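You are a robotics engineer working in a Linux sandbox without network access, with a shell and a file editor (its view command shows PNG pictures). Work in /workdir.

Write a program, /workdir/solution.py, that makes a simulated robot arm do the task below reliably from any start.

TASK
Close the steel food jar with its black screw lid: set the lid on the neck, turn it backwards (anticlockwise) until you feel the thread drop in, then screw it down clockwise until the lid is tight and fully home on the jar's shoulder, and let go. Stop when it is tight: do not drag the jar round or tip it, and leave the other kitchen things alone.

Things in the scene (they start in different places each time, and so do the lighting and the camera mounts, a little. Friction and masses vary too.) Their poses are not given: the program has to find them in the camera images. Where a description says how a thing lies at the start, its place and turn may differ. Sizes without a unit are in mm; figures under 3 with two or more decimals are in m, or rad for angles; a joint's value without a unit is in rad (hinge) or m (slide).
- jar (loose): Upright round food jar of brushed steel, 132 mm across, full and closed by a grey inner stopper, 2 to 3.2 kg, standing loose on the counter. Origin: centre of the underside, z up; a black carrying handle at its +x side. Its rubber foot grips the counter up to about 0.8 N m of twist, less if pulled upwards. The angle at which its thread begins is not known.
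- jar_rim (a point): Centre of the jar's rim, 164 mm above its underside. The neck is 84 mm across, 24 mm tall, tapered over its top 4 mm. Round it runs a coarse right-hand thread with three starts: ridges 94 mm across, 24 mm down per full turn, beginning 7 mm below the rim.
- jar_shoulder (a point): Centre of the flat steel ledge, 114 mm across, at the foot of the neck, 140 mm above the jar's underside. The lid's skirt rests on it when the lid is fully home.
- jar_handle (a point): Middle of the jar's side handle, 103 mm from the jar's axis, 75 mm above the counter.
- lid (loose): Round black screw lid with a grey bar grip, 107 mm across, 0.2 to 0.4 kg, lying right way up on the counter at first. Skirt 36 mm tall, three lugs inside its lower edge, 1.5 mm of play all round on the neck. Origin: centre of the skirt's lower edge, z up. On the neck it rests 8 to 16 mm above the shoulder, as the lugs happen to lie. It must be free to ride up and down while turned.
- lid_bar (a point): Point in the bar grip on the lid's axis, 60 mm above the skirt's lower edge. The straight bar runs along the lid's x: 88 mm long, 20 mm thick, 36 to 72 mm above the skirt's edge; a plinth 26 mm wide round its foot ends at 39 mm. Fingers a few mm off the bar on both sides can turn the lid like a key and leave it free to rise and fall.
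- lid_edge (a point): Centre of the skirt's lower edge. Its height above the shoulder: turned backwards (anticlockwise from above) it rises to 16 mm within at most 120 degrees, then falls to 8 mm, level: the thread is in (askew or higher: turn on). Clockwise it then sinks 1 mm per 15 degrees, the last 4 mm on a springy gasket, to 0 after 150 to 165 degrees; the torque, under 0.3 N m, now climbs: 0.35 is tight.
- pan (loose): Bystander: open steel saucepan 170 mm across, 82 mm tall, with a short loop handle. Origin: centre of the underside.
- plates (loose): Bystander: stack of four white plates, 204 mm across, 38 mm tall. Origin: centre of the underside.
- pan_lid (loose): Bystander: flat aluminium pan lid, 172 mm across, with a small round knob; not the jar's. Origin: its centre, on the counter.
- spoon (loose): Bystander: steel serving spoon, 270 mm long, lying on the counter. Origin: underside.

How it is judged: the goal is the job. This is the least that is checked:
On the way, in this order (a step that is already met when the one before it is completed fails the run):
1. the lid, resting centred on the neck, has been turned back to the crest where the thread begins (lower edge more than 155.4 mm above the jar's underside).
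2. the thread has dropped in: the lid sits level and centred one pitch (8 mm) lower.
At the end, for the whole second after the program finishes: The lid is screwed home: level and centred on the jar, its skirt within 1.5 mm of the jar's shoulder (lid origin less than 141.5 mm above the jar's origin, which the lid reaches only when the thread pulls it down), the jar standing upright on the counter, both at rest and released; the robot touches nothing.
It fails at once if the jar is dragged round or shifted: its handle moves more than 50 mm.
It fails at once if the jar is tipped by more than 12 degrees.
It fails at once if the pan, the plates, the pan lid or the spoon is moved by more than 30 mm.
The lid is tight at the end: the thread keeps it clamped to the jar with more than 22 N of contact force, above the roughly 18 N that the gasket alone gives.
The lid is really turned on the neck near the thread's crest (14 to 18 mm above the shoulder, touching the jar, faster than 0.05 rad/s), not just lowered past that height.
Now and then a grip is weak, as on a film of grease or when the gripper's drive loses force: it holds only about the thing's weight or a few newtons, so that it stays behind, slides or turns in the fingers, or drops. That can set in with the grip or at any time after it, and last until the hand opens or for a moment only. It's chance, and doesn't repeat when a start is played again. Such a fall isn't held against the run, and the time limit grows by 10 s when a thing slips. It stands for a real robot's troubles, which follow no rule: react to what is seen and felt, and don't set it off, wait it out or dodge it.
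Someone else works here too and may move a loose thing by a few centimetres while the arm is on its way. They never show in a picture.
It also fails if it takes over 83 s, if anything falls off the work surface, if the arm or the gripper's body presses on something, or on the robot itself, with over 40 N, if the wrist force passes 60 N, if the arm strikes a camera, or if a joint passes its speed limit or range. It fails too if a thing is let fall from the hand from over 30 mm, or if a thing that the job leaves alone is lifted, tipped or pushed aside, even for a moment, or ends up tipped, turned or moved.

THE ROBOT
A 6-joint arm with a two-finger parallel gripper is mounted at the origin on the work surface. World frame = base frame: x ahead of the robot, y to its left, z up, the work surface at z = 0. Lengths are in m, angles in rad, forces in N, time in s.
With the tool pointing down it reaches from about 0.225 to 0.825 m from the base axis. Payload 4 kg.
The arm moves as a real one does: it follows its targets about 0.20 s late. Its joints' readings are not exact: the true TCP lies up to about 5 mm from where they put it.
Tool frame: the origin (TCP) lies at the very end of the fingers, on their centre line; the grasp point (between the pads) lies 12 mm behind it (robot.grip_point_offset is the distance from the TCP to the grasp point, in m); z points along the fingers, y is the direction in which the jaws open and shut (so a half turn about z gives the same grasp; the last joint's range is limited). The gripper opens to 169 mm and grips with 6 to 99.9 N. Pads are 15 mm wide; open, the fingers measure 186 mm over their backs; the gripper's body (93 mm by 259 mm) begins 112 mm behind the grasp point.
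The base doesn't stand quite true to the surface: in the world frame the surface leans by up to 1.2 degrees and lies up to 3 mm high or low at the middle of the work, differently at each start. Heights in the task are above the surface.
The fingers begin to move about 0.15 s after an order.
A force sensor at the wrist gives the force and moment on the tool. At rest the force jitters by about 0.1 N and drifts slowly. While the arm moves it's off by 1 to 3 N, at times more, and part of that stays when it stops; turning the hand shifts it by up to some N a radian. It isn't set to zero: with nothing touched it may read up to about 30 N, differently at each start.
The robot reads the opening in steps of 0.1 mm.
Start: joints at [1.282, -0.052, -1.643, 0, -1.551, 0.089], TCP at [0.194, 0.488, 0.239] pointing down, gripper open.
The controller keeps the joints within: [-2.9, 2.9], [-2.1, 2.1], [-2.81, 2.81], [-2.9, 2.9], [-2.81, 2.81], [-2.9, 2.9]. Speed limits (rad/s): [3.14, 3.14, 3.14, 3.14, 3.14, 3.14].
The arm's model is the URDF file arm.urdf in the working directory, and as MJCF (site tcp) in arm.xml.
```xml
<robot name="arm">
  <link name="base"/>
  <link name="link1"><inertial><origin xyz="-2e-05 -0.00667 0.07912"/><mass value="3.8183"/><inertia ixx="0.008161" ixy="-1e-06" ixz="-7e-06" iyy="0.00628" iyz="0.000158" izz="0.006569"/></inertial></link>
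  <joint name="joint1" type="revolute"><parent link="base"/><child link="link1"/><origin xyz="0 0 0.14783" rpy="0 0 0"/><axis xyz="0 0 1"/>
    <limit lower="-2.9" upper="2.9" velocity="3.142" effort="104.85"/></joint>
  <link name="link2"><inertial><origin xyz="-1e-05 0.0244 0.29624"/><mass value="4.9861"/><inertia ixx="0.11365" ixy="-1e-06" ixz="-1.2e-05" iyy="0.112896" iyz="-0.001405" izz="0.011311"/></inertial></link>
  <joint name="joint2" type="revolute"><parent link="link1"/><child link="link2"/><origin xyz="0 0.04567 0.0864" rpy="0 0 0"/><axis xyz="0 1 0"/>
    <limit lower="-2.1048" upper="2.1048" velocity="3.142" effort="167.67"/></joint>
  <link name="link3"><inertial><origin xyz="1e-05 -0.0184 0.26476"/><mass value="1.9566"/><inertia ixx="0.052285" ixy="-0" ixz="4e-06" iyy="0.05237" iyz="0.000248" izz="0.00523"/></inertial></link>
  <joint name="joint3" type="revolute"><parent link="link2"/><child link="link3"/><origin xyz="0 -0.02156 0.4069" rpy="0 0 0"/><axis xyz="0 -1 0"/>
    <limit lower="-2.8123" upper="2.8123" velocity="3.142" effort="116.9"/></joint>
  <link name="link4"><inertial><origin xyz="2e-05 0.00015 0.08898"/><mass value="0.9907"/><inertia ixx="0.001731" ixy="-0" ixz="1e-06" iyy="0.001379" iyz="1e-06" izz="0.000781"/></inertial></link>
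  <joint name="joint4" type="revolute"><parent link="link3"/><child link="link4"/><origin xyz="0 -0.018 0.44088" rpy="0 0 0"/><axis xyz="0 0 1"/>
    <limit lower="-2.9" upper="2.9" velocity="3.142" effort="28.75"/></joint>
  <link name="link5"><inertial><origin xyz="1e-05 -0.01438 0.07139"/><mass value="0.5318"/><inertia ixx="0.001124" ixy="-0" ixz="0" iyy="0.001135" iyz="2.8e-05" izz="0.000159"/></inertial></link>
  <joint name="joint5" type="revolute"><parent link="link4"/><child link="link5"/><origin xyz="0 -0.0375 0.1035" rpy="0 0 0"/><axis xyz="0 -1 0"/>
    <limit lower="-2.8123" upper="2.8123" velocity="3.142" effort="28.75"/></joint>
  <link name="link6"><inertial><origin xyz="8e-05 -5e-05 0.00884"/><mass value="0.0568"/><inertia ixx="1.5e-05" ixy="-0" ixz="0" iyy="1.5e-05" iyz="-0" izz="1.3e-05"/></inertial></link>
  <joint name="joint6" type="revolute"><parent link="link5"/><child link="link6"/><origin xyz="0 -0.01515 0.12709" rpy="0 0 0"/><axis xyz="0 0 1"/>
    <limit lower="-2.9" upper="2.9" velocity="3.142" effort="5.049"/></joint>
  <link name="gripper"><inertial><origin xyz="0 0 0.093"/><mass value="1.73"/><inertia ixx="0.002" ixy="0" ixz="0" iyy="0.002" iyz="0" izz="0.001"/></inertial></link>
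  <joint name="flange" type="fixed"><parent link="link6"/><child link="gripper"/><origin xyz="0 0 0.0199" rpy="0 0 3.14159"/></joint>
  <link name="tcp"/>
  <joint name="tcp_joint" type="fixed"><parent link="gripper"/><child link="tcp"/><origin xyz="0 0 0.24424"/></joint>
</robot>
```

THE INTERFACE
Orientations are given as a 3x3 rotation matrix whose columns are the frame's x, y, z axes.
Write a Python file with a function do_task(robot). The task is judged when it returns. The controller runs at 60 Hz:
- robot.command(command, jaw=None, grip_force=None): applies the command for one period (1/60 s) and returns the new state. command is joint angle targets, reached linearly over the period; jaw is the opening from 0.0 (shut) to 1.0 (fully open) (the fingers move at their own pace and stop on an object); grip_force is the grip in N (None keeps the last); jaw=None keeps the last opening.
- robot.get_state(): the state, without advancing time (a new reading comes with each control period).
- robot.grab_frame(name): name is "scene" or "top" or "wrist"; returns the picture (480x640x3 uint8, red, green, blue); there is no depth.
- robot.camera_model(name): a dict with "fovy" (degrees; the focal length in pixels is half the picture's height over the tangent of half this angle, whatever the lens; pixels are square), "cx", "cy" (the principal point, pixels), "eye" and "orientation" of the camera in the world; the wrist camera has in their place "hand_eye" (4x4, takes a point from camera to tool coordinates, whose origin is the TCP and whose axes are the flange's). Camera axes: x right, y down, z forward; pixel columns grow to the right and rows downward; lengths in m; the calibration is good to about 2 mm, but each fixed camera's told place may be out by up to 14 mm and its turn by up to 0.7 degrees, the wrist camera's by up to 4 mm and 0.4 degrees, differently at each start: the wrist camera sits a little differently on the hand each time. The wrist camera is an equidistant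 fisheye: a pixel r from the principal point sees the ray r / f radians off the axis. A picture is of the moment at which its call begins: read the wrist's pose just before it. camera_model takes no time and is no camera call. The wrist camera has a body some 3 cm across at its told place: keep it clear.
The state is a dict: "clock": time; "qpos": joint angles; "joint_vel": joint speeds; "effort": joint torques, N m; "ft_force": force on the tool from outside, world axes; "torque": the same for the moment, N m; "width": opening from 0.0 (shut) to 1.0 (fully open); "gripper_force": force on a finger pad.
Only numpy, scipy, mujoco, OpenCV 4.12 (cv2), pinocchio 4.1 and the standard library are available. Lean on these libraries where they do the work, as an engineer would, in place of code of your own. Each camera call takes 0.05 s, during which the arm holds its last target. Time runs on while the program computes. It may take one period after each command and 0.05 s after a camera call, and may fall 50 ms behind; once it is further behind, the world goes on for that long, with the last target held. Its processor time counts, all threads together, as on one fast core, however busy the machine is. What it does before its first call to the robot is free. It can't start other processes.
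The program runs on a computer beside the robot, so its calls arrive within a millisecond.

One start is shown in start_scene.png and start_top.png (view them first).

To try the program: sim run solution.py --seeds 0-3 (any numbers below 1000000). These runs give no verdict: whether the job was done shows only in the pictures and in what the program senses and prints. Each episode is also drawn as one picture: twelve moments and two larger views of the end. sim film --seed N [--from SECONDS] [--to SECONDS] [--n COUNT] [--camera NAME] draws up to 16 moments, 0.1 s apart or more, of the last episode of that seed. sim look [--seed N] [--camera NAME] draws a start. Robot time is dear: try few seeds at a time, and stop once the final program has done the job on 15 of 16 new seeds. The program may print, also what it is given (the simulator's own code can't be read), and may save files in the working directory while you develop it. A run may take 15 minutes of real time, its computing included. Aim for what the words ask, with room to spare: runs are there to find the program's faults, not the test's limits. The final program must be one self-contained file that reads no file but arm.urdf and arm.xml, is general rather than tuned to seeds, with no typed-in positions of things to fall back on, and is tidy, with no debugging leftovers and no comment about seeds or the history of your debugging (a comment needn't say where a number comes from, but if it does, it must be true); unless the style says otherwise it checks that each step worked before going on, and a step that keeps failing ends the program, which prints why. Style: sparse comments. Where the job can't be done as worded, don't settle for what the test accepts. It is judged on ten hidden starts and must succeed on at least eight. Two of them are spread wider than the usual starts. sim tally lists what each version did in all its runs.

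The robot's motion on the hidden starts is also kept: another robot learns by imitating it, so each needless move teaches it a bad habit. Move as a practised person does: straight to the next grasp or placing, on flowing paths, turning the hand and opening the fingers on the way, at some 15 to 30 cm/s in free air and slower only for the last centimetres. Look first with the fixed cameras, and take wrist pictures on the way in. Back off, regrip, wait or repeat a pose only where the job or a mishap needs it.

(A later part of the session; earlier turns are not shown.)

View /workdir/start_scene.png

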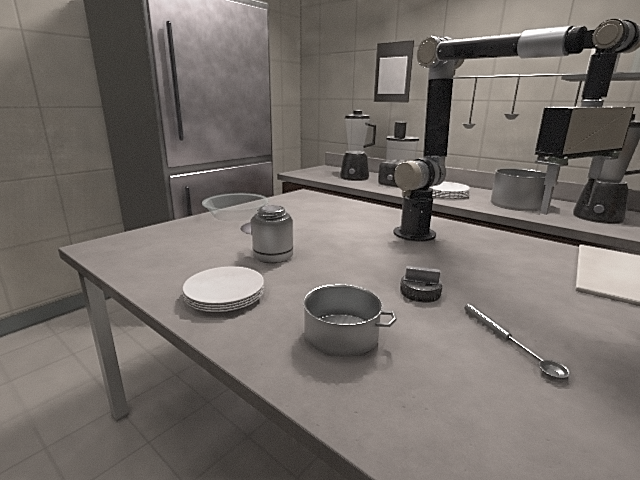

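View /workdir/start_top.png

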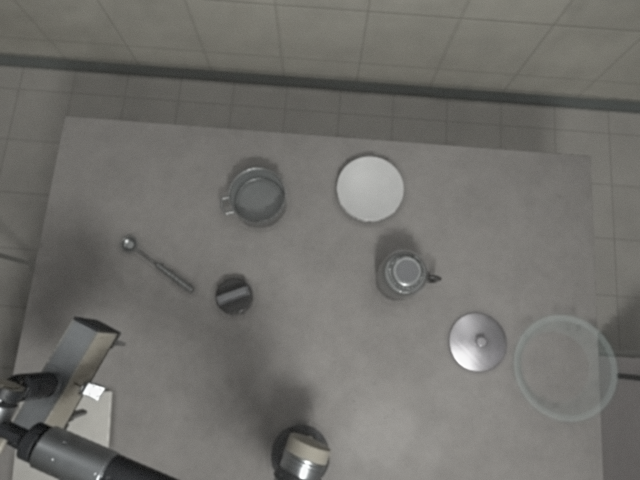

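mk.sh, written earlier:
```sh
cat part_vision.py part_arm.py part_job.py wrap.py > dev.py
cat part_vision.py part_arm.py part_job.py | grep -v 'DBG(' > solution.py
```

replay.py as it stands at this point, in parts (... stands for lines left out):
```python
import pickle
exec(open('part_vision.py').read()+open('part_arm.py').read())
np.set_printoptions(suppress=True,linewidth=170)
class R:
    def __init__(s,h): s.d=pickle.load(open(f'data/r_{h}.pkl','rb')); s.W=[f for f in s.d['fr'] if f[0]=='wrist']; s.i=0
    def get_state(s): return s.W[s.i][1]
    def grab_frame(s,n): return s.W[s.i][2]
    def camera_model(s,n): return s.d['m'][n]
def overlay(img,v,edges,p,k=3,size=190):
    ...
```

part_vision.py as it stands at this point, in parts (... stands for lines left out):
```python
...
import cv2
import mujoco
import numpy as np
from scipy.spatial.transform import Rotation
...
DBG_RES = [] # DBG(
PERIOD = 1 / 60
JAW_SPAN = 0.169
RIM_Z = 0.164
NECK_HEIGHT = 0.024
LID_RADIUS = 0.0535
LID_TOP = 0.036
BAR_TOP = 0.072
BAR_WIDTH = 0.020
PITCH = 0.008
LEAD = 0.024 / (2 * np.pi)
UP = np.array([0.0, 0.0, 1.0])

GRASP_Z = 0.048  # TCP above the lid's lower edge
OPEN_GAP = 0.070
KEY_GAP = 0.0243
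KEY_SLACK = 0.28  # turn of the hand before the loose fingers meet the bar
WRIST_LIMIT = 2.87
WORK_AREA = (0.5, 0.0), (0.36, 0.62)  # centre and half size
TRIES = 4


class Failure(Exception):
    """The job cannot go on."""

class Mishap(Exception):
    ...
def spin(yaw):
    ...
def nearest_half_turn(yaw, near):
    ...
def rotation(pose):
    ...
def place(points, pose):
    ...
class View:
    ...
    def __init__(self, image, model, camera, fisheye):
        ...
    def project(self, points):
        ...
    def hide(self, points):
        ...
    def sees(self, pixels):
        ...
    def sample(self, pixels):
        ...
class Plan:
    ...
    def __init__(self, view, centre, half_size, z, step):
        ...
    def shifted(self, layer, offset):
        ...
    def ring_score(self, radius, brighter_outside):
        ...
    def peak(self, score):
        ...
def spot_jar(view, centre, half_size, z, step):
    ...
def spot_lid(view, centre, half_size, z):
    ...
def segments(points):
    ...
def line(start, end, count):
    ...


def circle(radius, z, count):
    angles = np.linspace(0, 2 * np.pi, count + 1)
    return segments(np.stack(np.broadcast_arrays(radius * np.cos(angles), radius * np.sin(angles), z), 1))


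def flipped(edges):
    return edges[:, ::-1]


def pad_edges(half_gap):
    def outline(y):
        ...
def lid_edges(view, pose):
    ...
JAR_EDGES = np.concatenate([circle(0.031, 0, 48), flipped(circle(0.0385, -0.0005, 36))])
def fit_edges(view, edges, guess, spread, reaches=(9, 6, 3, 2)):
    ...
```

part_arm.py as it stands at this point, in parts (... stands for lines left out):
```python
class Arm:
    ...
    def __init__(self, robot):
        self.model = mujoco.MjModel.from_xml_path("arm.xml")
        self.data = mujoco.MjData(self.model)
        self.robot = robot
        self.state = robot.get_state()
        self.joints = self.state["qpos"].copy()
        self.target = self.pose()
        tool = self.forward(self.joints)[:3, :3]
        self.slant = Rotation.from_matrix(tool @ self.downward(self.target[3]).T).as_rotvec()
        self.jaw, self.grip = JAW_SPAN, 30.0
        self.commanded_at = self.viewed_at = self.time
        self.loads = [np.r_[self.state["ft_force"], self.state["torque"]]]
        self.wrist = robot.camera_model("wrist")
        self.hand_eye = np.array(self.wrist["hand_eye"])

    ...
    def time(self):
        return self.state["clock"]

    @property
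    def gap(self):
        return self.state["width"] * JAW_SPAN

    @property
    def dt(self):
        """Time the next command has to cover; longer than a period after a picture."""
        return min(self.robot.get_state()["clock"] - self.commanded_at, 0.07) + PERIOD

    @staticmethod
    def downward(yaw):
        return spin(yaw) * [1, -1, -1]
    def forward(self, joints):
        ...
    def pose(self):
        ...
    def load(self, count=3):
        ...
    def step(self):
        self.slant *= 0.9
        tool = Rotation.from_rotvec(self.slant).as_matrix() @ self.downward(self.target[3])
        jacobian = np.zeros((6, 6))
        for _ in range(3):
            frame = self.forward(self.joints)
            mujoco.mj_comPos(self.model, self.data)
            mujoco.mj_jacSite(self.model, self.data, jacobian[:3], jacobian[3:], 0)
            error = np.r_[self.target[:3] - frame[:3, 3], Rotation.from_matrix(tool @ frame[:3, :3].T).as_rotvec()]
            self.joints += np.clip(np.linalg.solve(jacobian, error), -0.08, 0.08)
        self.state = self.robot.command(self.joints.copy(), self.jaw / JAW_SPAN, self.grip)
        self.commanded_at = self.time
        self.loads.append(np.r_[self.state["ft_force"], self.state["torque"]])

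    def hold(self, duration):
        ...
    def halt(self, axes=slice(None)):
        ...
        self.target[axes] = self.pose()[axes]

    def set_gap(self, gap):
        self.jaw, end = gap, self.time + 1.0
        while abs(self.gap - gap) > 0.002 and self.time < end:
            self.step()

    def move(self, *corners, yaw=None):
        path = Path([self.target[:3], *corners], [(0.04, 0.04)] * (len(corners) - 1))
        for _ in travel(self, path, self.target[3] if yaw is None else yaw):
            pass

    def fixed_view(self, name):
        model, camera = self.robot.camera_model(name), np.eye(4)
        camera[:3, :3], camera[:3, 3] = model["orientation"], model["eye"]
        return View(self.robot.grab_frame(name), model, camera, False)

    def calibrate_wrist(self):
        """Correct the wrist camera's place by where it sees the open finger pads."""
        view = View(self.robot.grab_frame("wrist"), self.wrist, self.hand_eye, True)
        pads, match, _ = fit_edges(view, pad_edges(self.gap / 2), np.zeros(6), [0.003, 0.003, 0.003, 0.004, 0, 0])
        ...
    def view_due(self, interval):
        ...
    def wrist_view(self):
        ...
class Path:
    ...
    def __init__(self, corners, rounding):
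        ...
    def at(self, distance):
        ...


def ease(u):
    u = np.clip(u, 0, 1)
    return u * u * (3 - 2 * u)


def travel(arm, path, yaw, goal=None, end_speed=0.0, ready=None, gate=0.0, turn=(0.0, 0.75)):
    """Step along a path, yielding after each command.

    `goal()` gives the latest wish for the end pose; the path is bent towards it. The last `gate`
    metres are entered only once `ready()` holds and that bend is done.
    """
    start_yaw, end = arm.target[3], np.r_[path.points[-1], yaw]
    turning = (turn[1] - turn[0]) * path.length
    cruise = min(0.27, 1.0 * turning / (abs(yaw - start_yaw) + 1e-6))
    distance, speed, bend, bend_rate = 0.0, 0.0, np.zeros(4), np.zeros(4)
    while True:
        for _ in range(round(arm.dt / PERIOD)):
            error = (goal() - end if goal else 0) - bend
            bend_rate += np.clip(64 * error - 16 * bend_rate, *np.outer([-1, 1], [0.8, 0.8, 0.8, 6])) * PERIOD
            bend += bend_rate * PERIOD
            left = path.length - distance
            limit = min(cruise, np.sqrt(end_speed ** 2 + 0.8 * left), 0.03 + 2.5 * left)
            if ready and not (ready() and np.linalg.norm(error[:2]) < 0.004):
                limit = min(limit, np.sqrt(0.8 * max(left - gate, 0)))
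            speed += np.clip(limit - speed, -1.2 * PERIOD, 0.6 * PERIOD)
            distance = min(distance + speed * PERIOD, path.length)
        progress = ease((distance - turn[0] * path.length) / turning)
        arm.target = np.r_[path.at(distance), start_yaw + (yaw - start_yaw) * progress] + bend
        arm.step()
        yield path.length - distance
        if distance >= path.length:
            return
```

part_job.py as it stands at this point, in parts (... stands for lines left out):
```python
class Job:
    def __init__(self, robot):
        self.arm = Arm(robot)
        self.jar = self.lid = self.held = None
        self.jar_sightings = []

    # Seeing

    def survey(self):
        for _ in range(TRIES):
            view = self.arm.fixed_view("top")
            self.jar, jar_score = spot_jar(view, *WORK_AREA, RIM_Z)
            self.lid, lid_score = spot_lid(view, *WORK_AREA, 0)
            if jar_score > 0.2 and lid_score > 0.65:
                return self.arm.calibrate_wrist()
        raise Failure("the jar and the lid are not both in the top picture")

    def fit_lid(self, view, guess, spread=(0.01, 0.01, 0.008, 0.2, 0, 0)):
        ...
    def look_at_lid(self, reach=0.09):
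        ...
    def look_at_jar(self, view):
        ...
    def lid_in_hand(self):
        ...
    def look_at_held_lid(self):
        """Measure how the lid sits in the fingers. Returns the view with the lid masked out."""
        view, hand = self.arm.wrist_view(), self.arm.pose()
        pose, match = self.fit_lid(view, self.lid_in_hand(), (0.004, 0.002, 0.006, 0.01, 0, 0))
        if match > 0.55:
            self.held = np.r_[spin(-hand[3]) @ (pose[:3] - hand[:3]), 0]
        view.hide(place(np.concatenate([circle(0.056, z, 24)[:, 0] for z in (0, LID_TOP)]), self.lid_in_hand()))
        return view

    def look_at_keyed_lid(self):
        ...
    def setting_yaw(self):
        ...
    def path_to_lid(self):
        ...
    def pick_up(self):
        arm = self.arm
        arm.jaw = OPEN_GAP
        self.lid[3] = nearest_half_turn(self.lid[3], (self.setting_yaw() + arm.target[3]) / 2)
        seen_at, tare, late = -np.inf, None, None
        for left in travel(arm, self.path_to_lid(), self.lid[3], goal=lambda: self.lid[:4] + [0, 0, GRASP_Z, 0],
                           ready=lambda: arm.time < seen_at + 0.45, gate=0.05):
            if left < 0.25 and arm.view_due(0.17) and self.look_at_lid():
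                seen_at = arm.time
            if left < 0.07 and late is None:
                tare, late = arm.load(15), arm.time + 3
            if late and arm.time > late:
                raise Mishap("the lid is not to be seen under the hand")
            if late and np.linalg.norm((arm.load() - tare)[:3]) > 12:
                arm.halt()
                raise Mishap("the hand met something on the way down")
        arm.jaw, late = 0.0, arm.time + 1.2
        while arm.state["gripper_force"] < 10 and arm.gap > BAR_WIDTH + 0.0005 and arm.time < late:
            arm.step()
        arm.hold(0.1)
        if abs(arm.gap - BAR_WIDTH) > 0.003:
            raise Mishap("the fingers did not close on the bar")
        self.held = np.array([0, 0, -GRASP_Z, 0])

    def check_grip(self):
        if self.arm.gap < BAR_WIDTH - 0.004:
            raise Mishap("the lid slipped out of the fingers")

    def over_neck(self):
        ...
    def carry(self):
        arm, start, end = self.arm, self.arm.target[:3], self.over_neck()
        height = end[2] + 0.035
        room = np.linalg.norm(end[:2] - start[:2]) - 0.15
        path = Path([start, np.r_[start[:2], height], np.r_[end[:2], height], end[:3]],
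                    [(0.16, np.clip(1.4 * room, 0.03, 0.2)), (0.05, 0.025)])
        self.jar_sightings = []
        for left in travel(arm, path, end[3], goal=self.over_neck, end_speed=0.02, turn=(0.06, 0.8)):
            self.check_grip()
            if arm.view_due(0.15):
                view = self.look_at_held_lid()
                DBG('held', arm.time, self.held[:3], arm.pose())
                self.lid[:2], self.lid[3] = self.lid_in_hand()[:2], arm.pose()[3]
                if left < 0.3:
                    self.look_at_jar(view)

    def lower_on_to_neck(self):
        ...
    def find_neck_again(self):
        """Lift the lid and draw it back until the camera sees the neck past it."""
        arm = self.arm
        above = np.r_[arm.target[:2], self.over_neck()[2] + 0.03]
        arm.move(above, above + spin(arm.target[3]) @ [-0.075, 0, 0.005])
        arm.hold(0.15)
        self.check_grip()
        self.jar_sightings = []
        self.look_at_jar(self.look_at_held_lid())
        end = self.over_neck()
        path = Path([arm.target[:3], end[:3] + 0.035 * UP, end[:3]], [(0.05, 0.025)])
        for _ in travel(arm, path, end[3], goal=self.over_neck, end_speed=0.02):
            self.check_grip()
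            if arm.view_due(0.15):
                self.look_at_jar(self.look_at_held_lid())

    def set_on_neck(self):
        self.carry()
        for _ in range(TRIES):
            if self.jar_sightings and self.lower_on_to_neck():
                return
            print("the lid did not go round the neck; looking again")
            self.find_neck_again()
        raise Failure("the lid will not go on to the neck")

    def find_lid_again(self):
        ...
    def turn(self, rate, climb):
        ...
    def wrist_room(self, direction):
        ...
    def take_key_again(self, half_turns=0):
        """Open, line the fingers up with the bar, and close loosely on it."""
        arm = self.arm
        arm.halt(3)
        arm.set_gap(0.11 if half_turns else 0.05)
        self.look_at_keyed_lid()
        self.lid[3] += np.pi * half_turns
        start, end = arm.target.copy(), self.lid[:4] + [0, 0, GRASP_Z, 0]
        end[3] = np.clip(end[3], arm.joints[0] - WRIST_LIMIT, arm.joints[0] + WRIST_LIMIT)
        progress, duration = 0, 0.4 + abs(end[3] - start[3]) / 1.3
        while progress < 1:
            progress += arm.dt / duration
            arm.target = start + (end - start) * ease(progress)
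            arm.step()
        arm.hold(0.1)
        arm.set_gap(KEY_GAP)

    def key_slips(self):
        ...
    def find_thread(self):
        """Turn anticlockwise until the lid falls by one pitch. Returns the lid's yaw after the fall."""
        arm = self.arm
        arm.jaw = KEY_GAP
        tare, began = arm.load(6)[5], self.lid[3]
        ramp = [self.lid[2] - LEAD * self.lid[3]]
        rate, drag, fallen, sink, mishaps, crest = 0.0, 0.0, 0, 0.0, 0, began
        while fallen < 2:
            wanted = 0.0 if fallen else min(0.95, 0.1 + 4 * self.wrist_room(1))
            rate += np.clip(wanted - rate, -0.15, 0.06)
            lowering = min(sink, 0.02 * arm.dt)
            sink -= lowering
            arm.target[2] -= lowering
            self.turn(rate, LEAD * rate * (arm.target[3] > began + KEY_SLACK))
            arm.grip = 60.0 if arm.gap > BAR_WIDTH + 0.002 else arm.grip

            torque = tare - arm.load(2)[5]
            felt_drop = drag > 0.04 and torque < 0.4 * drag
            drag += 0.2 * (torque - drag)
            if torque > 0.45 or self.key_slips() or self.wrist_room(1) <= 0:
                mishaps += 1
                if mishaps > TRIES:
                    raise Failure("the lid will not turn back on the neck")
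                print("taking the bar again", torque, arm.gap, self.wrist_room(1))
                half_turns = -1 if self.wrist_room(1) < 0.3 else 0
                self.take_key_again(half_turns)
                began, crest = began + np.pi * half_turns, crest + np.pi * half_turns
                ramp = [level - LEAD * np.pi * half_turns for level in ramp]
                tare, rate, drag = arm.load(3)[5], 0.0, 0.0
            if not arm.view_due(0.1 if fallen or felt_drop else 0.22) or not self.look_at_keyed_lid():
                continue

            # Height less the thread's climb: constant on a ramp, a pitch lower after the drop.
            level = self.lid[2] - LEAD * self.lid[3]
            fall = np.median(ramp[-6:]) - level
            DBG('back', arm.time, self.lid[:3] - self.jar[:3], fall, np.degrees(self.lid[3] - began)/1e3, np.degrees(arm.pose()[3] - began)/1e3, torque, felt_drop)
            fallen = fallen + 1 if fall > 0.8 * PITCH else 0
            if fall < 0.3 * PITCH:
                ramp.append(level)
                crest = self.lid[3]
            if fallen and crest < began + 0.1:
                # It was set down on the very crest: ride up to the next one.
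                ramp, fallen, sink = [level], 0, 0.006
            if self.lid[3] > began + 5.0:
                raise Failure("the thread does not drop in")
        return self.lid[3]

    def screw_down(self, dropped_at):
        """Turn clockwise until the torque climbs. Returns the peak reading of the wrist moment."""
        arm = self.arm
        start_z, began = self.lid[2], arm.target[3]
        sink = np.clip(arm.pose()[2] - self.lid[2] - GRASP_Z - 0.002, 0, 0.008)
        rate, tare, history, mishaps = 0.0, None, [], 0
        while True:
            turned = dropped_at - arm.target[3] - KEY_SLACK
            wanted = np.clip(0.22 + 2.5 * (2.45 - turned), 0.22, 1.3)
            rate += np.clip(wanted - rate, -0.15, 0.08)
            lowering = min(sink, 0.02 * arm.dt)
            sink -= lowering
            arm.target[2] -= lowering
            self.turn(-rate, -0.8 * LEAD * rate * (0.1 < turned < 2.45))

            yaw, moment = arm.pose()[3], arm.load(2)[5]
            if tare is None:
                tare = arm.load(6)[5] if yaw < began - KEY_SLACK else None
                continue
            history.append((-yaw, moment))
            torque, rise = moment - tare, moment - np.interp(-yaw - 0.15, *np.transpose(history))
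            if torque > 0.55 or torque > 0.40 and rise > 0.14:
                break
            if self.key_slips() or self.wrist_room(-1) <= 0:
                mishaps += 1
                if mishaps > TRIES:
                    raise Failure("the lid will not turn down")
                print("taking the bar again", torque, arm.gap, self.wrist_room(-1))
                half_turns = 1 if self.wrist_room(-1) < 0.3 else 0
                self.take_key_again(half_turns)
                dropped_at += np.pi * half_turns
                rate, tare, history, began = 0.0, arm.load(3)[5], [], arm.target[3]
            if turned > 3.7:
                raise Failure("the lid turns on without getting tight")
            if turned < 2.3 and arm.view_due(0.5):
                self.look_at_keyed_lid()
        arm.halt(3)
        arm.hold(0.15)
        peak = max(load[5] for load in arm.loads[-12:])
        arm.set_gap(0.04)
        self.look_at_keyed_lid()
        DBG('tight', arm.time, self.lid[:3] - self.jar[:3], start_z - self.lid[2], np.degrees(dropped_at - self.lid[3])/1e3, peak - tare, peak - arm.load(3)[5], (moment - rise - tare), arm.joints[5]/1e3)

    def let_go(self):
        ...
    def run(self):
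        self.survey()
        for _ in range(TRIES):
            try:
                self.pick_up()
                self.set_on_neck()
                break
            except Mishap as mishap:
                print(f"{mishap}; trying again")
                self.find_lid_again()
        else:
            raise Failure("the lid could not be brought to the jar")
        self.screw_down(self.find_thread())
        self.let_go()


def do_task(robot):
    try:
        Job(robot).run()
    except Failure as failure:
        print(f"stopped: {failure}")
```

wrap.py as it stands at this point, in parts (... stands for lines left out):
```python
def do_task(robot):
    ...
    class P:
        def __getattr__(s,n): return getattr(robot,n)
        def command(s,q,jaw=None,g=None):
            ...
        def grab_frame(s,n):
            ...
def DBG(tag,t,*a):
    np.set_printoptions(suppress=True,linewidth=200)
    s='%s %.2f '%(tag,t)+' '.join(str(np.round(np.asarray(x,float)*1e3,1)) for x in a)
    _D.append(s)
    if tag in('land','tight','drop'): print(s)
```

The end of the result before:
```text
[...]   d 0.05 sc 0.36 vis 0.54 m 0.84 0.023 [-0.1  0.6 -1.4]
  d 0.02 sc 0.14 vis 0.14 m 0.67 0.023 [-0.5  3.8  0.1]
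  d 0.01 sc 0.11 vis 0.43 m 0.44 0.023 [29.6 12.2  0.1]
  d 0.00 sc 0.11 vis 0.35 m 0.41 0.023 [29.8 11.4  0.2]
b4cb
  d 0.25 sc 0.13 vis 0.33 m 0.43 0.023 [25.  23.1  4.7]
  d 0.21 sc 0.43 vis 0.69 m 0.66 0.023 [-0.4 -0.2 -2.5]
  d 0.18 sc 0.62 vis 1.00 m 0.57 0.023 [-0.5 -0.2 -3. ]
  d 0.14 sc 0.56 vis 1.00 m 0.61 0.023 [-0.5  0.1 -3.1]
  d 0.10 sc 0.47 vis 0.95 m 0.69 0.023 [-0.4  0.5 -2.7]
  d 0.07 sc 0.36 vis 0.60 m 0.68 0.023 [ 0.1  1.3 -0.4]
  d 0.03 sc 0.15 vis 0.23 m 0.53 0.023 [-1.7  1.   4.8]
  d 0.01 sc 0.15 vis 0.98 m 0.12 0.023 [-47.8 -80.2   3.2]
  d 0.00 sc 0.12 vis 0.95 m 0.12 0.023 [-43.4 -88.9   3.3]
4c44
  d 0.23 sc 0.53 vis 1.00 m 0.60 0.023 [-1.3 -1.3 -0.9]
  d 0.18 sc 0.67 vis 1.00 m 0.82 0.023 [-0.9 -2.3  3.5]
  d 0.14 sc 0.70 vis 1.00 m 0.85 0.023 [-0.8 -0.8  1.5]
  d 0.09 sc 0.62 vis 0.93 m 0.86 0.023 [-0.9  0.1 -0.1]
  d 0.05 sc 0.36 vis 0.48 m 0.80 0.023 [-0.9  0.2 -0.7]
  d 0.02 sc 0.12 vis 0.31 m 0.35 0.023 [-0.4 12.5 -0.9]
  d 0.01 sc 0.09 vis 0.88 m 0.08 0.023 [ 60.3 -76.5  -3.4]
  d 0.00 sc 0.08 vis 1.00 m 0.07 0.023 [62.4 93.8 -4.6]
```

```bash
cd /workdir; python - <<'E'
s=open('part_vision.py').read()
s=s.replace("WRIST_LIMIT = 2.87\n","""KEY_LEVER = 0.036  # torque on the lid per newton on a pad
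STOP_TORQUE = 0.40  # the arm's lag adds about 0.1 N m
TIGHT_TORQUE = 0.38
GRIP_FORCE = 40.0
WRIST_LIMIT = 2.87
""")
open('part_vision.py','w').write(s)
s=open('part_arm.py').read()
s=s.replace("self.jaw, self.grip = JAW_SPAN, 30.0","self.jaw = JAW_SPAN").replace("self.robot.command(self.joints.copy(), self.jaw / JAW_SPAN, self.grip)","self.robot.command(self.joints.copy(), self.jaw / JAW_SPAN, GRIP_FORCE)")
s=s.replace('''    @property
    def dt(self):''','''    @property
    def pad_force(self):
        return self.state["gripper_force"]

    @property
    def dt(self):''')
s=s.replace('''    def move(self, *corners, yaw=None):
        path = Path([self.target[:3], *corners], [(0.04, 0.04)] * (len(corners) - 1))
        for _ in travel(self, path, self.target[3] if yaw is None else yaw):
            pass
''','''    def move(self, *corners, yaw=None):
        path = Path([self.target[:3], *corners], [(0.04, 0.04)] * (len(corners) - 1))
        for _ in travel(self, path, self.target[3] if yaw is None else yaw):
            pass

    def wrist_room(self, direction):
        """How far the hand can still turn anticlockwise (1) or clockwise (-1)."""
        return WRIST_LIMIT + direction * self.joints[5]
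''')
a=s.index('def travel')
s=s[:a]+'''def travel(arm, path, yaw, goal=None, gate=0.0, ready=lambda: True, end_speed=0.0, turn=(0.0, 0.75)):
    """Step along a path, yielding the distance left after each command.

    The path is bent towards `goal()`, the latest wish for the end pose. Its last `gate` metres are
    entered only once that bend is done and `ready()` holds. The hand turns over the part `turn` of the way.
    """
    start_yaw, end = arm.target[3], np.r_[path.points[-1], yaw]
    turning = (turn[1] - turn[0]) * path.length
    cruise = min(0.27, 0.95 * turning / (abs(yaw - start_yaw) + 1e-9))
    left, speed, bend, bend_rate = path.length, 0.0, np.zeros(4), np.zeros(4)
    bend_push = np.array([0.8, 0.8, 0.8, 6.0])
    while True:
        for _ in range(round(arm.dt / PERIOD)):
            error = (goal() - end if goal else 0) - bend
            bend_rate += np.clip(64 * error - 16 * bend_rate, -bend_push, bend_push) * PERIOD
            bend += bend_rate * PERIOD
            on_course = np.linalg.norm(error[:2]) < 0.004
            limit = min(cruise, np.sqrt(end_speed ** 2 + 0.8 * left), 0.03 + 2.5 * left)
            if not on_course or (left > gate - 0.01 and not ready()):
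                limit = min(limit, np.sqrt(0.8 * max(left - gate, 0)))
            speed += np.clip(limit - speed, -1.2 * PERIOD, 0.6 * PERIOD)
            left = max(left - speed * PERIOD, 0.0)
        progress = ease((path.length - left - turn[0] * path.length) / turning)
        arm.target = np.r_[path.at(path.length - left), start_yaw + (yaw - start_yaw) * progress] + bend
        arm.step()
        yield left
        if left == 0 and on_course:
            return


'''
open('part_arm.py','w').write(s)
E
cat > part_job.py <<'E'
class Job:
    def __init__(self, robot):
        self.arm = Arm(robot)
        self.jar = self.lid = self.held = self.lid_home = None
        self.jar_sightings = []

    # Seeing

    def survey(self):
        for _ in range(TRIES):
            view = self.arm.fixed_view("top")
            self.jar, jar_score = spot_jar(view, *WORK_AREA, RIM_Z, 0.003)
            view.hide(self.jar[:3] + cylinder(0.06, -RIM_Z, 0))
            self.lid, lid_score = spot_lid(view, *WORK_AREA, 0)
            DBG('survey', 0, self.jar[:2], self.lid[:4], jar_score, lid_score)
            if min(jar_score, lid_score) > 0.45:
                self.arm.calibrate_wrist()
                return
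        raise Failure("the jar and the lid are not both in the top picture")

    def look_at_lid(self, reach=0.08, heights=None, lean=0.0):
        """Update the pose of the free lid, searching round about if it is not where it was."""
        view, spread = self.arm.wrist_view(), (0.01, 0.01, 0.008, 0.2, lean, lean)
        fits = [fit_lid(view, self.lid, spread)]
        if fits[0][1] < 0.75:
            for z in heights or [self.lid[2]]:
                guess, _ = spot_lid(view, self.lid[:2], (reach + 0.06,) * 2, z)
                guess[3] = nearest_half_turn(guess[3], self.lid[3])
                fits.append(fit_lid(view, guess, spread))
        pose, match = max(fits, key=lambda fit: fit[1])
        DBG('fit', self.arm.time, pose[:4], match)
        if match > 0.58:
            self.lid = pose
        return match > 0.58

    def look_at_jar(self, view):
        """Triangulate the rim from the recent sightings; one that disagrees means it was moved."""
        guess, score = spot_jar(view, self.jar[:2], (0.12, 0.12), self.jar[2], 0.0015)
        pose, match, visible = fit_edges(view, JAR_EDGES, guess, [0.01, 0.01, 0.006, 0, 0, 0], reaches=(4, 3, 2))
        DBG('jar', self.arm.time, pose[:3], match, visible, score)
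        if score < 0.25 or match < 0.5 or visible < 0.35:
            return
        ray = pose[:3] - view.eye
        sideways = np.eye(3) - 0.98 * np.outer(ray, ray) / (ray @ ray)
        if np.linalg.norm(sideways @ (pose - self.jar)[:3]) > 0.005:
            self.jar_sightings = []
        weight = sideways * (match * visible) ** 2 / (0.08 + np.linalg.norm(ray[:2])) ** 3
        self.jar_sightings.append((weight, weight @ pose[:3]))
        self.jar[:3] = np.linalg.solve(*(sum(terms) for terms in zip(*self.jar_sightings)))

    def lid_in_hand(self):
        hand = self.arm.pose()
        return np.r_[hand[:3] + spin(hand[3]) @ self.held, hand[3], 0, 0]

    def look_at_held_lid(self):
        """Measure how the lid sits in the fingers. Returns the view with the lid masked out."""
        view, hand = self.arm.wrist_view(), self.arm.pose()
        pose, match = fit_lid(view, self.lid_in_hand(), (0.004, 0.002, 0.006, 0.01, 0, 0))
        if match > 0.55:
            self.held = spin(-hand[3]) @ (pose[:3] - hand[:3])
        DBG('held', self.arm.time, self.held, hand, match)
        self.lid = self.lid_in_hand()
        view.hide(self.lid[:3] + cylinder(0.056, 0, LID_TOP))
        return view

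    def look_at_keyed_lid(self):
        yaw, guess = self.arm.pose()[3], self.lid.copy()
        guess[3:] = np.clip(guess[3], yaw - KEY_SLACK, yaw + KEY_SLACK), 0, 0
        pose, match = fit_lid(self.arm.wrist_view(), guess, (0.004, 0.004, 0.006, 0.2, 0, 0))
        DBG('fit', self.arm.time, pose[:4], match)
        if match > 0.5:
            self.lid = pose
        return match > 0.5

    def lid_on_neck(self):
        offset = self.lid[:3] - self.jar[:3]
        return np.linalg.norm(offset[:2]) < 0.006 and -NECK_HEIGHT < offset[2] < -0.0035

    # Fetching the lid

    def setting_yaw(self):
        """The yaw that leaves the last joint room for both the turn back and the turn down."""
        return np.arctan2(self.jar[1], self.jar[0]) + 0.12

    def grasp_pose(self):
        return np.r_[place(GRASP_Z * UP, self.lid), self.lid[3]]

    def path_to_lid(self):
        """The lowest sweep on to the bar that keeps the fingers clear of the jar."""
        start, end = self.arm.target[:3], self.grasp_pose()[:3]
        for height in np.arange(0.11, 0.21, 0.03):
            corner = end + min(height, np.linalg.norm(start - end) * 0.7) * UP
            path = Path([start, corner, end], [(0.16, 0.12)])
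            by_jar = [p[2] for p in map(path.at, np.arange(0, path.length, 0.01))
                      if np.linalg.norm(p[:2] - self.jar[:2]) < min(0.14, np.linalg.norm(end[:2] - self.jar[:2]) - 0.02)]
            if min(by_jar, default=1) > self.jar[2] + 0.035:
                break
        return path

    def reach_round_bar(self):
        arm = self.arm
        beside_jar = 0.08 < np.linalg.norm(self.lid[:2] - self.jar[:2]) < 0.18
        arm.jaw = 0.04 if beside_jar else OPEN_GAP
        bearing = np.arctan2(self.lid[1], self.lid[0])
        handy = np.clip((self.setting_yaw() + arm.target[3]) / 2, bearing - 1.1, bearing + 1.1)
        self.lid[3] = nearest_half_turn(self.lid[3], handy)
        lean = 0.1 * self.lid[4:].any()
        seen_at, tare, deadline = -np.inf, None, np.inf
        for left in travel(arm, self.path_to_lid(), self.lid[3], self.grasp_pose, gate=0.05,
                           ready=lambda: arm.time < seen_at + 0.45):
            if left < 0.25 and arm.view_due(0.17) and self.look_at_lid(lean=lean):
                seen_at = arm.time
            if tare is None and left < 0.08:
                tare, deadline = arm.load(15), arm.time + 3
            if arm.time > deadline:
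                raise Mishap("the lid is not to be seen under the hand")
            if tare is not None and np.linalg.norm((arm.load() - tare)[:3]) > 12:
                arm.halt()
                raise Mishap("the hand met something on the way down")

    def grip_bar(self):
        arm = self.arm
        arm.jaw, deadline = 0.0, arm.time + 1.2
        while arm.gap > BAR_WIDTH + 0.0005 and arm.time < deadline:
            arm.step()
        arm.hold(0.05)
        if abs(arm.gap - BAR_WIDTH) > 0.003:
            raise Mishap("the fingers did not close on the bar")
        self.held = -GRASP_Z * UP
        if self.lid_home is None:
            self.lid_home = self.lid[:3]

    def check_grip(self):
        if self.arm.gap < BAR_WIDTH - 0.004:
            raise Mishap("the lid slipped out of the fingers")

    def over_neck(self):
        yaw = self.setting_yaw()
        return np.r_[self.jar[:3] + 0.004 * UP - spin(yaw) @ self.held, yaw]

    def carry_to_neck(self):
        arm, start, end = self.arm, self.arm.target[:3], self.over_neck()
        height = max(end[2] + 0.035, start[2])
        room = np.linalg.norm(end[:2] - start[:2]) - 0.15
        path = Path([start, np.r_[start[:2], height], np.r_[end[:2], height], end[:3]],
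                    [(0.16, np.clip(1.4 * room, 0.02, 0.2)), (0.05, 0.025)])
        for left in travel(arm, path, end[3], self.over_neck, gate=0.015, end_speed=0.02, turn=(0.06, 0.8)):
            self.check_grip()
            if arm.view_due(0.15):
                view = self.look_at_held_lid()
                if left < 0.25:
                    self.look_at_jar(view)

    def lower_lid(self, surface_z, depth):
        """Sink until the held lid rests on something, at most `depth` below the given height."""
        arm, tare = self.arm, self.arm.load(10)
        while (arm.load() - tare)[2] < 3.5 and self.lid_in_hand()[2] > surface_z - depth:
            if self.lid_in_hand()[2] > surface_z + 0.005:
                tare = arm.load(10)
            arm.target[2] -= 0.022 * arm.dt
            arm.step()
            self.check_grip()
        arm.halt(2)
        self.look_at_held_lid()
        DBG('land', arm.time, self.lid[:3] - self.jar[:3])

    def find_neck_again(self):
        """Lift the lid and draw it back until the camera sees the neck past it."""
        arm = self.arm
        above = np.r_[arm.target[:2], self.over_neck()[2] + 0.035]
        arm.move(above, above + spin(arm.target[3]) @ [-0.075, 0, 0], yaw=self.setting_yaw())
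        arm.hold(0.15)
        self.check_grip()
        self.jar_sightings = []
        self.look_at_jar(self.look_at_held_lid())

    def set_on_neck(self):
        for _ in range(TRIES):
            self.carry_to_neck()
            if self.jar_sightings:
                self.lower_lid(self.jar[2], NECK_HEIGHT + 0.002)
                if self.lid_on_neck():
                    return
            print("the lid did not go round the neck; looking again")
            self.find_neck_again()
        raise Failure("the lid will not go on to the neck")

    def level_lid(self):
        """Stand a lid that was picked up askew on the counter where it first lay."""
        arm, start = self.arm, self.arm.target[:3]
        end, height = self.lid_home + (GRASP_Z + 0.015) * UP, self.jar[2] + GRASP_Z + 0.05
        arm.move(np.r_[start[:2], height], np.r_[end[:2], height], end)
        self.lower_lid(self.lid_home[2] + 0.012, 0.02)
        arm.set_gap(OPEN_GAP)
        self.lid[2] = self.lid_home[2]

    def find_lid_again(self):
        """Rise, and wait until the lid is seen at rest on the counter or on the jar."""
        arm = self.arm
        arm.jaw = OPEN_GAP
        for attempt in range(12):
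            if attempt % 4 == 0:
                height = max(arm.target[2], self.lid[2] + 0.09 if attempt == 0 else 0.32)
                back = spin(arm.target[3]) @ [-0.1 * (attempt == 8), 0, 0]
                arm.move(np.r_[arm.target[:2], height] + back)
            arm.hold(0.2)
            before = self.lid
            counter = self.jar[2] - RIM_Z
            if not (self.look_at_lid(0.2, [counter]) or self.look_at_lid(0.05, [self.jar[2] - 0.006], lean=0.1)):
                continue
            if np.linalg.norm((self.lid - before)[:3]) < 0.003:
                DBG('found', arm.time, self.lid, self.lid[:3] - self.jar[:3])
                return
        raise Failure("the lid is not to be seen lying right way up")

    def fetch_lid(self):
        """Ends with the lid resting on the neck and the fingers beside its bar."""
        for _ in range(TRIES + 1):
            try:
                self.reach_round_bar()
                if self.lid_on_neck():
                    return
                askew = np.linalg.norm(self.lid[4:]) > 0.09
                self.grip_bar()
                if askew:
                    self.level_lid()
                    self.look_at_lid()
                    self.reach_round_bar()
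                    self.grip_bar()
                self.set_on_neck()
                return
            except Mishap as mishap:
                print(f"{mishap}; trying again")
                self.find_lid_again()
        raise Failure("the lid could not be brought to the jar")

    # Turning the lid like a key

    def turn_key(self, rate, climb):
        """One step of turning; the hand also drifts back to its depth on the bar and on to the lid's axis."""
        arm, dt = self.arm, self.arm.dt
        error = self.grasp_pose()[:3] - arm.target[:3]
        excess = error - np.clip(error, -0.003, 0.003)
        arm.target += np.r_[np.clip(4 * excess, -0.02, 0.02) + climb * UP, rate] * dt
        arm.step()

    def key_slips(self):
        return self.arm.pad_force > 0 and self.arm.gap > KEY_GAP + 0.003 and self.arm.jaw == KEY_GAP

    def take_key_again(self, half_turns=0):
        """Open, line the fingers up with the bar, and close loosely on it."""
        arm = self.arm
        arm.halt(3)
        arm.set_gap(0.11 if half_turns else 0.05)
        self.look_at_keyed_lid()
        self.lid[3] += np.pi * half_turns
        start, end = arm.target.copy(), self.grasp_pose()
        end[3] = np.clip(end[3], arm.joints[0] - WRIST_LIMIT, arm.joints[0] + WRIST_LIMIT)
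        progress, duration = 0, 0.4 + abs(end[3] - start[3]) / 1.2
        while progress < 1:
            progress += arm.dt / duration
            arm.target = start + (end - start) * ease(progress)
            arm.step()
        arm.hold(0.1)
        arm.set_gap(KEY_GAP)

    def regrip(self, direction):
        """Take the bar afresh, half a turn back if the wrist has run out. Returns the change in the lid's yaw."""
        self.regrips += 1
        if self.regrips > 2 * TRIES:
            raise Failure("the lid will not turn in the fingers")
        half_turns = -direction * (self.arm.wrist_room(direction) < 0.3)
        print("taking the bar afresh")
        self.take_key_again(half_turns)
        return np.pi * half_turns

    def find_thread(self):
        """Turn anticlockwise until the lid falls by one pitch. Returns the lid's yaw at the fall."""
        arm = self.arm
        arm.jaw = KEY_GAP
        began = crest = dropped_at = self.lid[3]
        ramp = [self.lid[2]]
        rate, drag, falls = 0.0, 0.0, 0
        while falls < 2:
            loose = BAR_WIDTH + 0.002 < arm.gap
            wanted = 0.0 if falls or arm.gap > KEY_GAP + 0.005 and not arm.pad_force else 0.95
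            rate += np.clip(min(wanted, 0.1 + 4 * arm.wrist_room(1)) - rate, -0.15, 0.06)
            self.turn_key(rate, LEAD * rate)
            if arm.wrist_room(1) <= 0 or self.key_slips() or loose and arm.gap > BAR_WIDTH + 0.003 and arm.pad_force > 14:
                shift = self.regrip(1)
                began, crest, rate, drag = began + shift, crest + shift, 0.0, 0.0

            felt_drop = drag > 1.0 and arm.pad_force < 0.4 * drag
            drag += 0.2 * (loose * arm.pad_force - drag)
            if not (arm.view_due(0.1 if falls or felt_drop else 0.22) and self.look_at_keyed_lid()):
                continue

            # The height less the thread's climb stays the same up a ramp, and is a pitch lower after the drop.
            level = self.lid[2] - LEAD * (self.lid[3] - began)
            fall = np.median(ramp[-6:]) - level
            DBG('back', arm.time, self.lid[:3] - self.jar[:3], fall, np.degrees(self.lid[3] - began)/1e3, np.degrees(arm.pose()[3] - began)/1e3, drag/1e3, felt_drop/1e3)
            falls = falls + 1 if fall > 0.75 * PITCH else 0
            if fall < 0.3 * PITCH:
                ramp.append(level)
                crest = self.lid[3]
            if falls == 1:
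                dropped_at = self.lid[3]
            if falls and dropped_at < began + 0.2:
                # It was set down on the very crest, so it has not been turned up to one yet.
                ramp, falls = [level], 0
            if self.lid[3] > began + 5.0:
                raise Failure("the thread does not drop in")
        DBG('drop', arm.time, self.lid[:3] - self.jar[:3], fall, np.degrees(dropped_at - began)/1e3, np.degrees(dropped_at - crest)/1e3, arm.joints[5]/1e3)
        return dropped_at

    def screw_down(self, dropped_at):
        """Turn clockwise until the torque climbs, and open. Returns the lid's turn and the peak torque."""
        arm, gauge, rate = self.arm, TorqueGauge(), 0.0
        while True:
            turned = dropped_at - arm.target[3] - KEY_SLACK
            wanted = np.clip(0.25 + 3 * min(2.5 - turned, arm.wrist_room(-1)), 0.25, 1.3)
            rate += np.clip(wanted - rate, -0.15, 0.08)
            self.turn_key(-rate, -0.8 * LEAD * rate * (0 < turned < 2.5))
            if gauge.read(arm) > STOP_TORQUE or arm.pad_force > 0.7 * GRIP_FORCE:
                break
            if arm.wrist_room(-1) <= 0 or self.key_slips():
                dropped_at += self.regrip(-1)
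                gauge, rate = TorqueGauge(), 0.0
            if turned > 5.2:
                raise Failure("the lid turns on without getting tight")
            if turned < 2.3 and arm.view_due(0.4):
                self.look_at_keyed_lid()
        arm.halt(3)
        stopped = len(arm.loads)
        pf = arm.pad_force # DBG(
        arm.hold(0.08)
        arm.set_gap(0.04)
        peak = np.convolve(np.array(arm.loads[stopped - 3:])[:, 5], np.ones(3) / 3, "valid").max()
        self.look_at_keyed_lid()
        DBG('tight', arm.time, self.lid[:3] - self.jar[:3], np.degrees(dropped_at - self.lid[3])/1e3, peak - arm.load()[5], pf/1e3, arm.joints[5]/1e3)
        return dropped_at - self.lid[3], peak - arm.load()[5]

    def close_jar(self):
        turned = None
        for _ in range(TRIES):
            if turned is None:
                dropped_at = self.find_thread()
                thread_z = self.lid[2]
            turned, torque = self.screw_down(dropped_at)
            if turned < 2.4 or self.lid[2] > thread_z - 0.5 * PITCH:
                print("the lid jammed before it was home; turning it back")
                turned = None
            elif torque > TIGHT_TORQUE:
                return torque
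            else:
                dropped_at = self.lid[3] + turned
            self.take_key_again()
        raise Failure("the lid does not go tight and home")

    def run(self):
        self.survey()
        self.fetch_lid()
        torque = self.close_jar()
        self.arm.move(self.arm.target[:3] + 0.06 * UP)
        self.arm.hold(0.2)
        print(f"the lid is home, tightened to {torque:.2f} N m")


def do_task(robot):
    try:
        Job(robot).run()
    except Failure as failure:
        print(f"stopped: {failure}")
E
python - <<'E'
s=open('/workdir/part_job.py').read()
s=s.replace("        self.jar_sightings = []\n\n    # Seeing","        self.jar_sightings = []\n        self.regrips = 0\n\n    # Seeing")
s='''class TorqueGauge:
    """Clockwise torque on the lid. The wrist moment's zero drifts as the hand turns, so the zero is
    extrapolated from a little earlier in the turn, where the pad force tells the small torque there was."""

    def __init__(self):
        self.angles, self.zeros = [], []

    def read(self, arm):
        angle, moment = -arm.pose()[3], arm.load(2)[5]
        self.angles.append(angle)
        self.zeros.append(moment - KEY_LEVER * arm.pad_force)
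        ago = angle - np.array(self.angles)
        earlier = (0.15 < ago) & (ago < 0.5)
        if not earlier.any() or np.ptp(ago[earlier]) < 0.2:
            return KEY_LEVER * arm.pad_force
        return moment - np.polyfit(ago[earlier], np.array(self.zeros)[earlier], 1)[1]


'''+s
open('/workdir/part_job.py','w').write(s)
s=open('/workdir/part_vision.py').read()
s=s.replace('''def flipped(''','''def cylinder(radius, bottom, top):
    return np.concatenate([circle(radius, z, 24)[:, 0] for z in (bottom, top)])


def flipped(''')
s+='''def fit_lid(view, guess, spread):
    pose, _, _ = fit_edges(view, lid_edges(view, guess), guess, spread)
    pose, match, visible = fit_edges(view, lid_edges(view, pose), pose, spread, reaches=(3, 2))
    return pose, match * (visible > 0.4)


'''
open('/workdir/part_vision.py','w').write(s)
E
sed -i "s/if tag in('land','tight','drop')/if tag in('land','tight','drop','found')/" wrap.py
sh mk.sh; sim run dev.py --seeds 3-12 | grep -v drawn | grep -v printed: | sed 's/peaks (.*limit): //'
```

```text
seed 3: ran (16.42 s, 0.19 s of it while the program computed)
  {'wrist_N': 13.32, 'joint_speed': 0.43}; upsets: ['lid was moved 25 mm at 1.6 s']
    land 6.92 [ -0.1   0.  -11.7]
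    drop 8.40 [ -0.8  -2.3 -17.4] 8.5 36.9 23.5 -1.2
    tight 14.00 [  1.3  -1.  -27.1] 171.3 437.6 9.9 2.6
    the lid is home, tightened to 0.44 N m
    log 6f7d
seed 4: ran (17.55 s, 0.1 s of it while the program computed)
  {'wrist_N': 13.72, 'joint_speed': 0.43}
    land 8.23 [-0.1 -0.1 -9.5]
    drop 9.65 [  0.1   0.2 -14.1] 7.1 33.8 12.5 -1.2
    tight 15.20 [  1.4  -1.3 -24.1] 169.6 505.0 11.3 2.6
    the lid is home, tightened to 0.51 N m
    log 8673
seed 5: ran (17.85 s, 0.2 s of it while the program computed)
  {'wrist_N': 11.39, 'joint_speed': 0.43}
    land 7.97 [ -0.    0.1 -11. ]
    drop 9.82 [ -0.1   0.7 -15.1] 8.1 58.2 19.6 -1.6
    tight 15.40 [  0.2  -1.1 -22.6] 170.6 431.2 9.8 2.2
    the lid is home, tightened to 0.43 N m
    log b4cb
seed 6: ran (18.29 s, 0.17 s of it while the program computed)
  {'wrist_N': 12.09, 'joint_speed': 0.63}
    land 8.20 [  0.3  -0.1 -12.8]
    drop 10.35 [  0.2  -0.2 -15.2] 8.2 72.9 11.8 -1.9
    tight 15.87 [  1.8   0.1 -22.8] 169.5 414.5 10.2 2.0
    the lid is home, tightened to 0.41 N m
    log 4c44
seed 7: ran (17.61 s, 0.17 s of it while the program computed)
  {'wrist_N': 13.5, 'joint_speed': 0.43}
    land 7.83 [  0.1  -0.2 -14.5]
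    drop 10.03 [ -1.2   0.3 -17.2] 8.0 79.0 8.1 -1.9
    tight 15.18 [ -0.1  -2.  -26.1] 165.1 416.7 9.7 1.8
    the lid is home, tightened to 0.42 N m
    log e717
seed 8: ran (19.47 s, 0.17 s of it while the program computed)
  {'wrist_N': 14.88, 'joint_speed': 0.44}; upsets: ['lid was moved 16 mm at 3.4 s']
    land 9.13 [  0.2   0.1 -10.7]
    drop 11.57 [  0.2  -1.3 -12.1] 7.9 89.9 12.5 -2.1
    tight 17.05 [  1.4  -0.  -21.7] 168.9 449.1 10.0 1.7
    the lid is home, tightened to 0.45 N m
    log 6a16
seed 9: ran (18.32 s, 0.1 s of it while the program computed)
  {'wrist_N': 10.19, 'joint_speed': 0.43}; upsets: ['lid was moved 22 mm at 1.8 s']
    land 7.88 [ -0.   0. -15.]
    drop 10.50 [ -1.5  -1.9 -17. ] 8.1 98.7 11.6 -2.3
    tight 15.97 [  0.7  -1.1 -24.8] 169.0 410.4 10.3 1.5
    the lid is home, tightened to 0.41 N m
    log ea0b
seed 10: ran (17.64 s, 0.09 s of it while the program computed)
  {'wrist_N': 13.29, 'joint_speed': 0.62}
    land 7.83 [  0.1   0.  -11.2]
    drop 9.76 [  0.3   0.7 -15. ] 8.0 61.9 12.6 -1.7
    tight 15.29 [  2.   -0.1 -22.9] 170.0 425.8 10.3 2.2
    the lid is home, tightened to 0.43 N m
    log 97c5
seed 11: ran (16.77 s, 0.1 s of it while the program computed)
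  {'wrist_N': 8.19, 'joint_speed': 0.43}
    land 7.98 [ -0.1  -0.2 -10.4]
    drop 9.40 [ -0.3  -1.2 -15.6] 7.4 36.3 9.3 -1.2
    tight 14.42 [  1.6  -1.2 -24.7] 163.1 439.8 9.8 2.5
    the lid is home, tightened to 0.44 N m
    log a1f9
seed 12: ran (17.58 s, 0.1 s of it while the program computed)
  {'wrist_N': 10.71, 'joint_speed': 0.43}
    land 7.52 [ -0.    0.1 -15.2]
    drop 10.28 [ -0.5  -2.  -15.8] 7.7 104.8 3.0 -2.5
    tight 15.23 [  1.5  -1.4 -25.2] 161.4 461.8 10.1 1.2
    the lid is home, tightened to 0.46 N m
    log f72b
10 run
```

```bash
cd /workdir; sed -i 's/^STOP_TORQUE = .*/STOP_TORQUE = 0.47/' part_vision.py; sh mk.sh
cat > inj.py <<'E'

_run=Job.run
def _inj(self):
    arm=self.arm; step=arm.step; st=dict(t=None,done=False); cmd=arm.robot.command
    class Q:
        def __getattr__(s,n): return getattr(rb,n)
        def command(s,q,jaw,g):
            if MODE=='drop' and self.held is not None and st['t'] is None:
                p=arm.pose()
                if np.linalg.norm(p[:2]-self.jar[:2])<VAL and p[2]>0.15: st['t']=arm.time
            if MODE=='drop' and st['t'] and arm.time<st['t']+0.2: jaw=0.14
            if MODE=='weak' and not st['done'] and self.held is not None and arm.jaw>0:
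                g=6
                if arm.jaw>0.035: st['done']=True
            return rb.command(q,jaw,g)
    rb=arm.robot; arm.robot=Q()
    if MODE=='yaw':
        sy=self.setting_yaw; self.setting_yaw=lambda: sy()+np.radians(VAL)
    if MODE=='jar':
        lj=self.look_at_jar; fn=self.find_neck_again
        def l2(v):
            if not st['done']:
                self.jar[1]-=st.get('o',0); lj(v); st['o']=VAL; self.jar[1]+=VAL
            else: lj(v)
        def f2(): st['done']=True; fn()
        self.look_at_jar=l2; self.find_neck_again=f2
    if MODE=='undo':
        self.survey(); self.fetch_lid(); self.close_jar(); y=self.lid[3]; arm.hold(2.5); self.look_at_keyed_lid(); print('creep deg',np.degrees(self.lid[3]-y))
        self.take_key_again(); out=[]
        for i in range(170):
            self.turn_key(0.25,0); out.append(arm.pad_force)
        print('undo pad force',np.round(out[::4],1)); return
    _run(self)
Job.run=_inj
E
cat > inj.sh <<'E'
# mode value seed
f=inj_$1_$2_$3.py; (cat dev.py; echo "MODE='$1';VAL=$2"; cat inj.py) > $f; echo "== $1 $2"; sim run $f --seeds $3-$3 | grep -v printed: | sed 's/peaks (.*limit): //' | grep -v '^1 run'; rm $f
E
sh inj.sh undo 0 7; sh inj.sh yaw 23 4; sh inj.sh yaw 30 4; sh inj.sh weak 0 5; sh inj.sh jar 0.02 10; sh inj.sh drop 0.25 7; sh inj.sh drop 0.07 10; sh inj.sh drop 0.012 11
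```

```text
== undo 0
seed 7: ran (23.29 s, 0.09 s of it while the program computed)
  {'wrist_N': 13.5, 'joint_speed': 0.43}
    land 7.83 [  0.1  -0.1 -14.6]
    drop 10.03 [ -1.2   0.3 -17.2] 8.0 79.0 8.1 -1.9
    tight 15.24 [ -0.1  -1.9 -26.4] 165.6 525.1 12.0 1.8
    creep deg -0.1615342690131085
    undo pad force [0.  0.  0.  0.  0.  0.  0.  0.  0.  0.  0.  0.  0.  0.  0.  0.1 0.1 0.1 0.4 2.5 6.3 6.4 7.1 4.2 3.3 3.2 3.1 3.1 3.1 3.  3.  3.  3.  3.  3.  3.  3.  3.  3.  3.  3.  3.  3. ]
    log e717
seed 7 drawn, picture: /workdir/pics/film_42_7.png
== yaw 23
seed 4: ran (28.37 s, 0.14 s of it while the program computed)
  {'wrist_N': 15.17, 'joint_speed': 0.5}
    land 8.53 [  0.3   0.  -16.2]
    taking the bar afresh
    drop 16.16 [  0.5   0.9 -16.3] 7.7 122.8 4.1 0.6
    taking the bar afresh
    tight 25.98 [  2.1   0.8 -24.8] 162.4 561.3 13.3 0.5
    the lid is home, tightened to 0.56 N m
    log 8673
seed 4 drawn, picture: /workdir/pics/film_43_4.png
== yaw 30
seed 4: ran (18.69 s, 0.09 s of it while the program computed)
  {'wrist_N': 13.38, 'joint_speed': 0.43}
    land 8.49 [  0.1   0.1 -15.4]
    drop 11.51 [  0.1  -0.7 -16.3] 8.4 116.6 6.7 -2.9
    tight 16.34 [  0.5   0.6 -24.4] 162.7 547.8 11.7 0.5
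    the lid is home, tightened to 0.55 N m
    log 8673
seed 4 drawn, picture: /workdir/pics/film_44_4.png
== weak 0
seed 5: ran (18.05 s, 0.1 s of it while the program computed)
  {'wrist_N': 11.57, 'joint_speed': 0.43}
    land 7.97 [ -0.    0.1 -11. ]
    drop 9.82 [ -0.1   0.7 -15.2] 8.1 58.1 19.4 -1.6
    tight 15.70 [  0.   -1.2 -22. ] 171.5 568.9 10.4 2.3
    the lid is home, tightened to 0.57 N m
    log b4cb
seed 5 drawn, picture: /workdir/pics/film_45_5.png
== jar 0.02
seed 10: ran (20.37 s, 0.09 s of it while the program computed)
  {'wrist_N': 15.04, 'joint_speed': 0.64}
    land 7.34 [-0.3 -0.4 -0.2]
    the lid did not go round the neck; looking again
    land 10.54 [  0.2   0.1 -10.5]
    drop 12.47 [  0.2   0.3 -14.1] 8.0 61.6 12.9 -1.7
    tight 18.02 [  2.    0.1 -22.5] 169.8 523.7 12.0 2.2
    the lid is home, tightened to 0.52 N m
    log 97c5
seed 10 drawn, picture: /workdir/pics/film_46_10.png
== drop 0.25
seed 7: stopped at 22.67 s: the program stopped with an error, or used up its computing time (22.67 s, 0.09 s of it while the program computed)
  {'wrist_N': 13.24, 'joint_speed': 0.43}
    Traceback (most recent call last):
      File "/workdir/inj_drop_0.25_7.py", line 822, in do_task
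        pickle.dump(dict(log=log,fr=fr,m=m),open('data/r_%s.pkl'%h,'wb')); open('data/r_%s.txt'%h,'w').write('\n'.join(_D)+'\n')
        ~~~~~~~~~~~^^^^^^^^^^^^^^^^^^^^^^^^^^^^^^^^^^^^^^^^^^^^^^^^^^^^^^
    OSError: [Errno 27] File too large
    the lid slipped out of the fingers; trying again
    found 6.34 [ 535.8  -56.8    0.2 -211.1    0.     0. ] [ -12.1  169.  -162.3]
    the lid slipped out of the fingers; trying again
    found 9.11 [ 536.8  -54.8   -1.6 -207.7    0.     0. ] [ -11.   171.  -164.1]
    land 13.64 [ -0.1   0.1 -14.6]
    drop 15.99 [ -0.8  -0.9 -16.9] 8.2 84.5 12.4 -2.1
    tight 21.62 [  1.   -1.  -26.1] 171.2 525.7 11.3 1.8
    the lid is home, tightened to 0.53 N m
    log e717
seed 7 drawn, picture: /workdir/pics/film_47_7.png
== drop 0.07
seed 10: stopped at 83.00 s: out of time (83.0 s, 0.09 s of it while the program computed)
  {'wrist_N': 4.82, 'joint_speed': 0.62}
    the lid slipped out of the fingers; trying again
    found 8.12 [ 481.8  122.6  152.2 -289.7  -45.3  -33.3] [ 11.2   0.5 -14.4]
    the lid is not to be seen under the hand; trying again
    found 13.57 [ 475.3  119.4  156.5 -228.3 -148.1  251.8] [  4.7  -2.7 -10.1]
    the fingers did not close on the bar; trying again
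    found 20.38 [ 469.7  127.3  150.9 -546.8   69.1  -48.9] [ -1.    5.3 -15.7]
    the fingers did not close on the bar; trying again
    found 27.32 [ 469.2  128.6  153.6 -598.9  134.1 -122.8] [ -1.4   6.5 -13. ]
    taking the bar afresh
seed 10 drawn, picture: /workdir/pics/film_48_10.png
== drop 0.012
seed 11: ran (18.97 s, 0.07 s of it while the program computed)
  {'wrist_N': 23.91, 'joint_speed': 0.43}
    land 7.24 [ 0.7 -1.3 -9.5]
    taking the bar afresh
    drop 10.91 [  0.6  -2.8 -13.4] 7.3 45.4 18.7 -1.4
    tight 16.62 [  2.4  -1.  -23.5] 172.6 551.3 11.9 2.5
    the lid is home, tightened to 0.55 N m
    log a1f9
seed 11 drawn, picture: /workdir/pics/film_49_11.png
```

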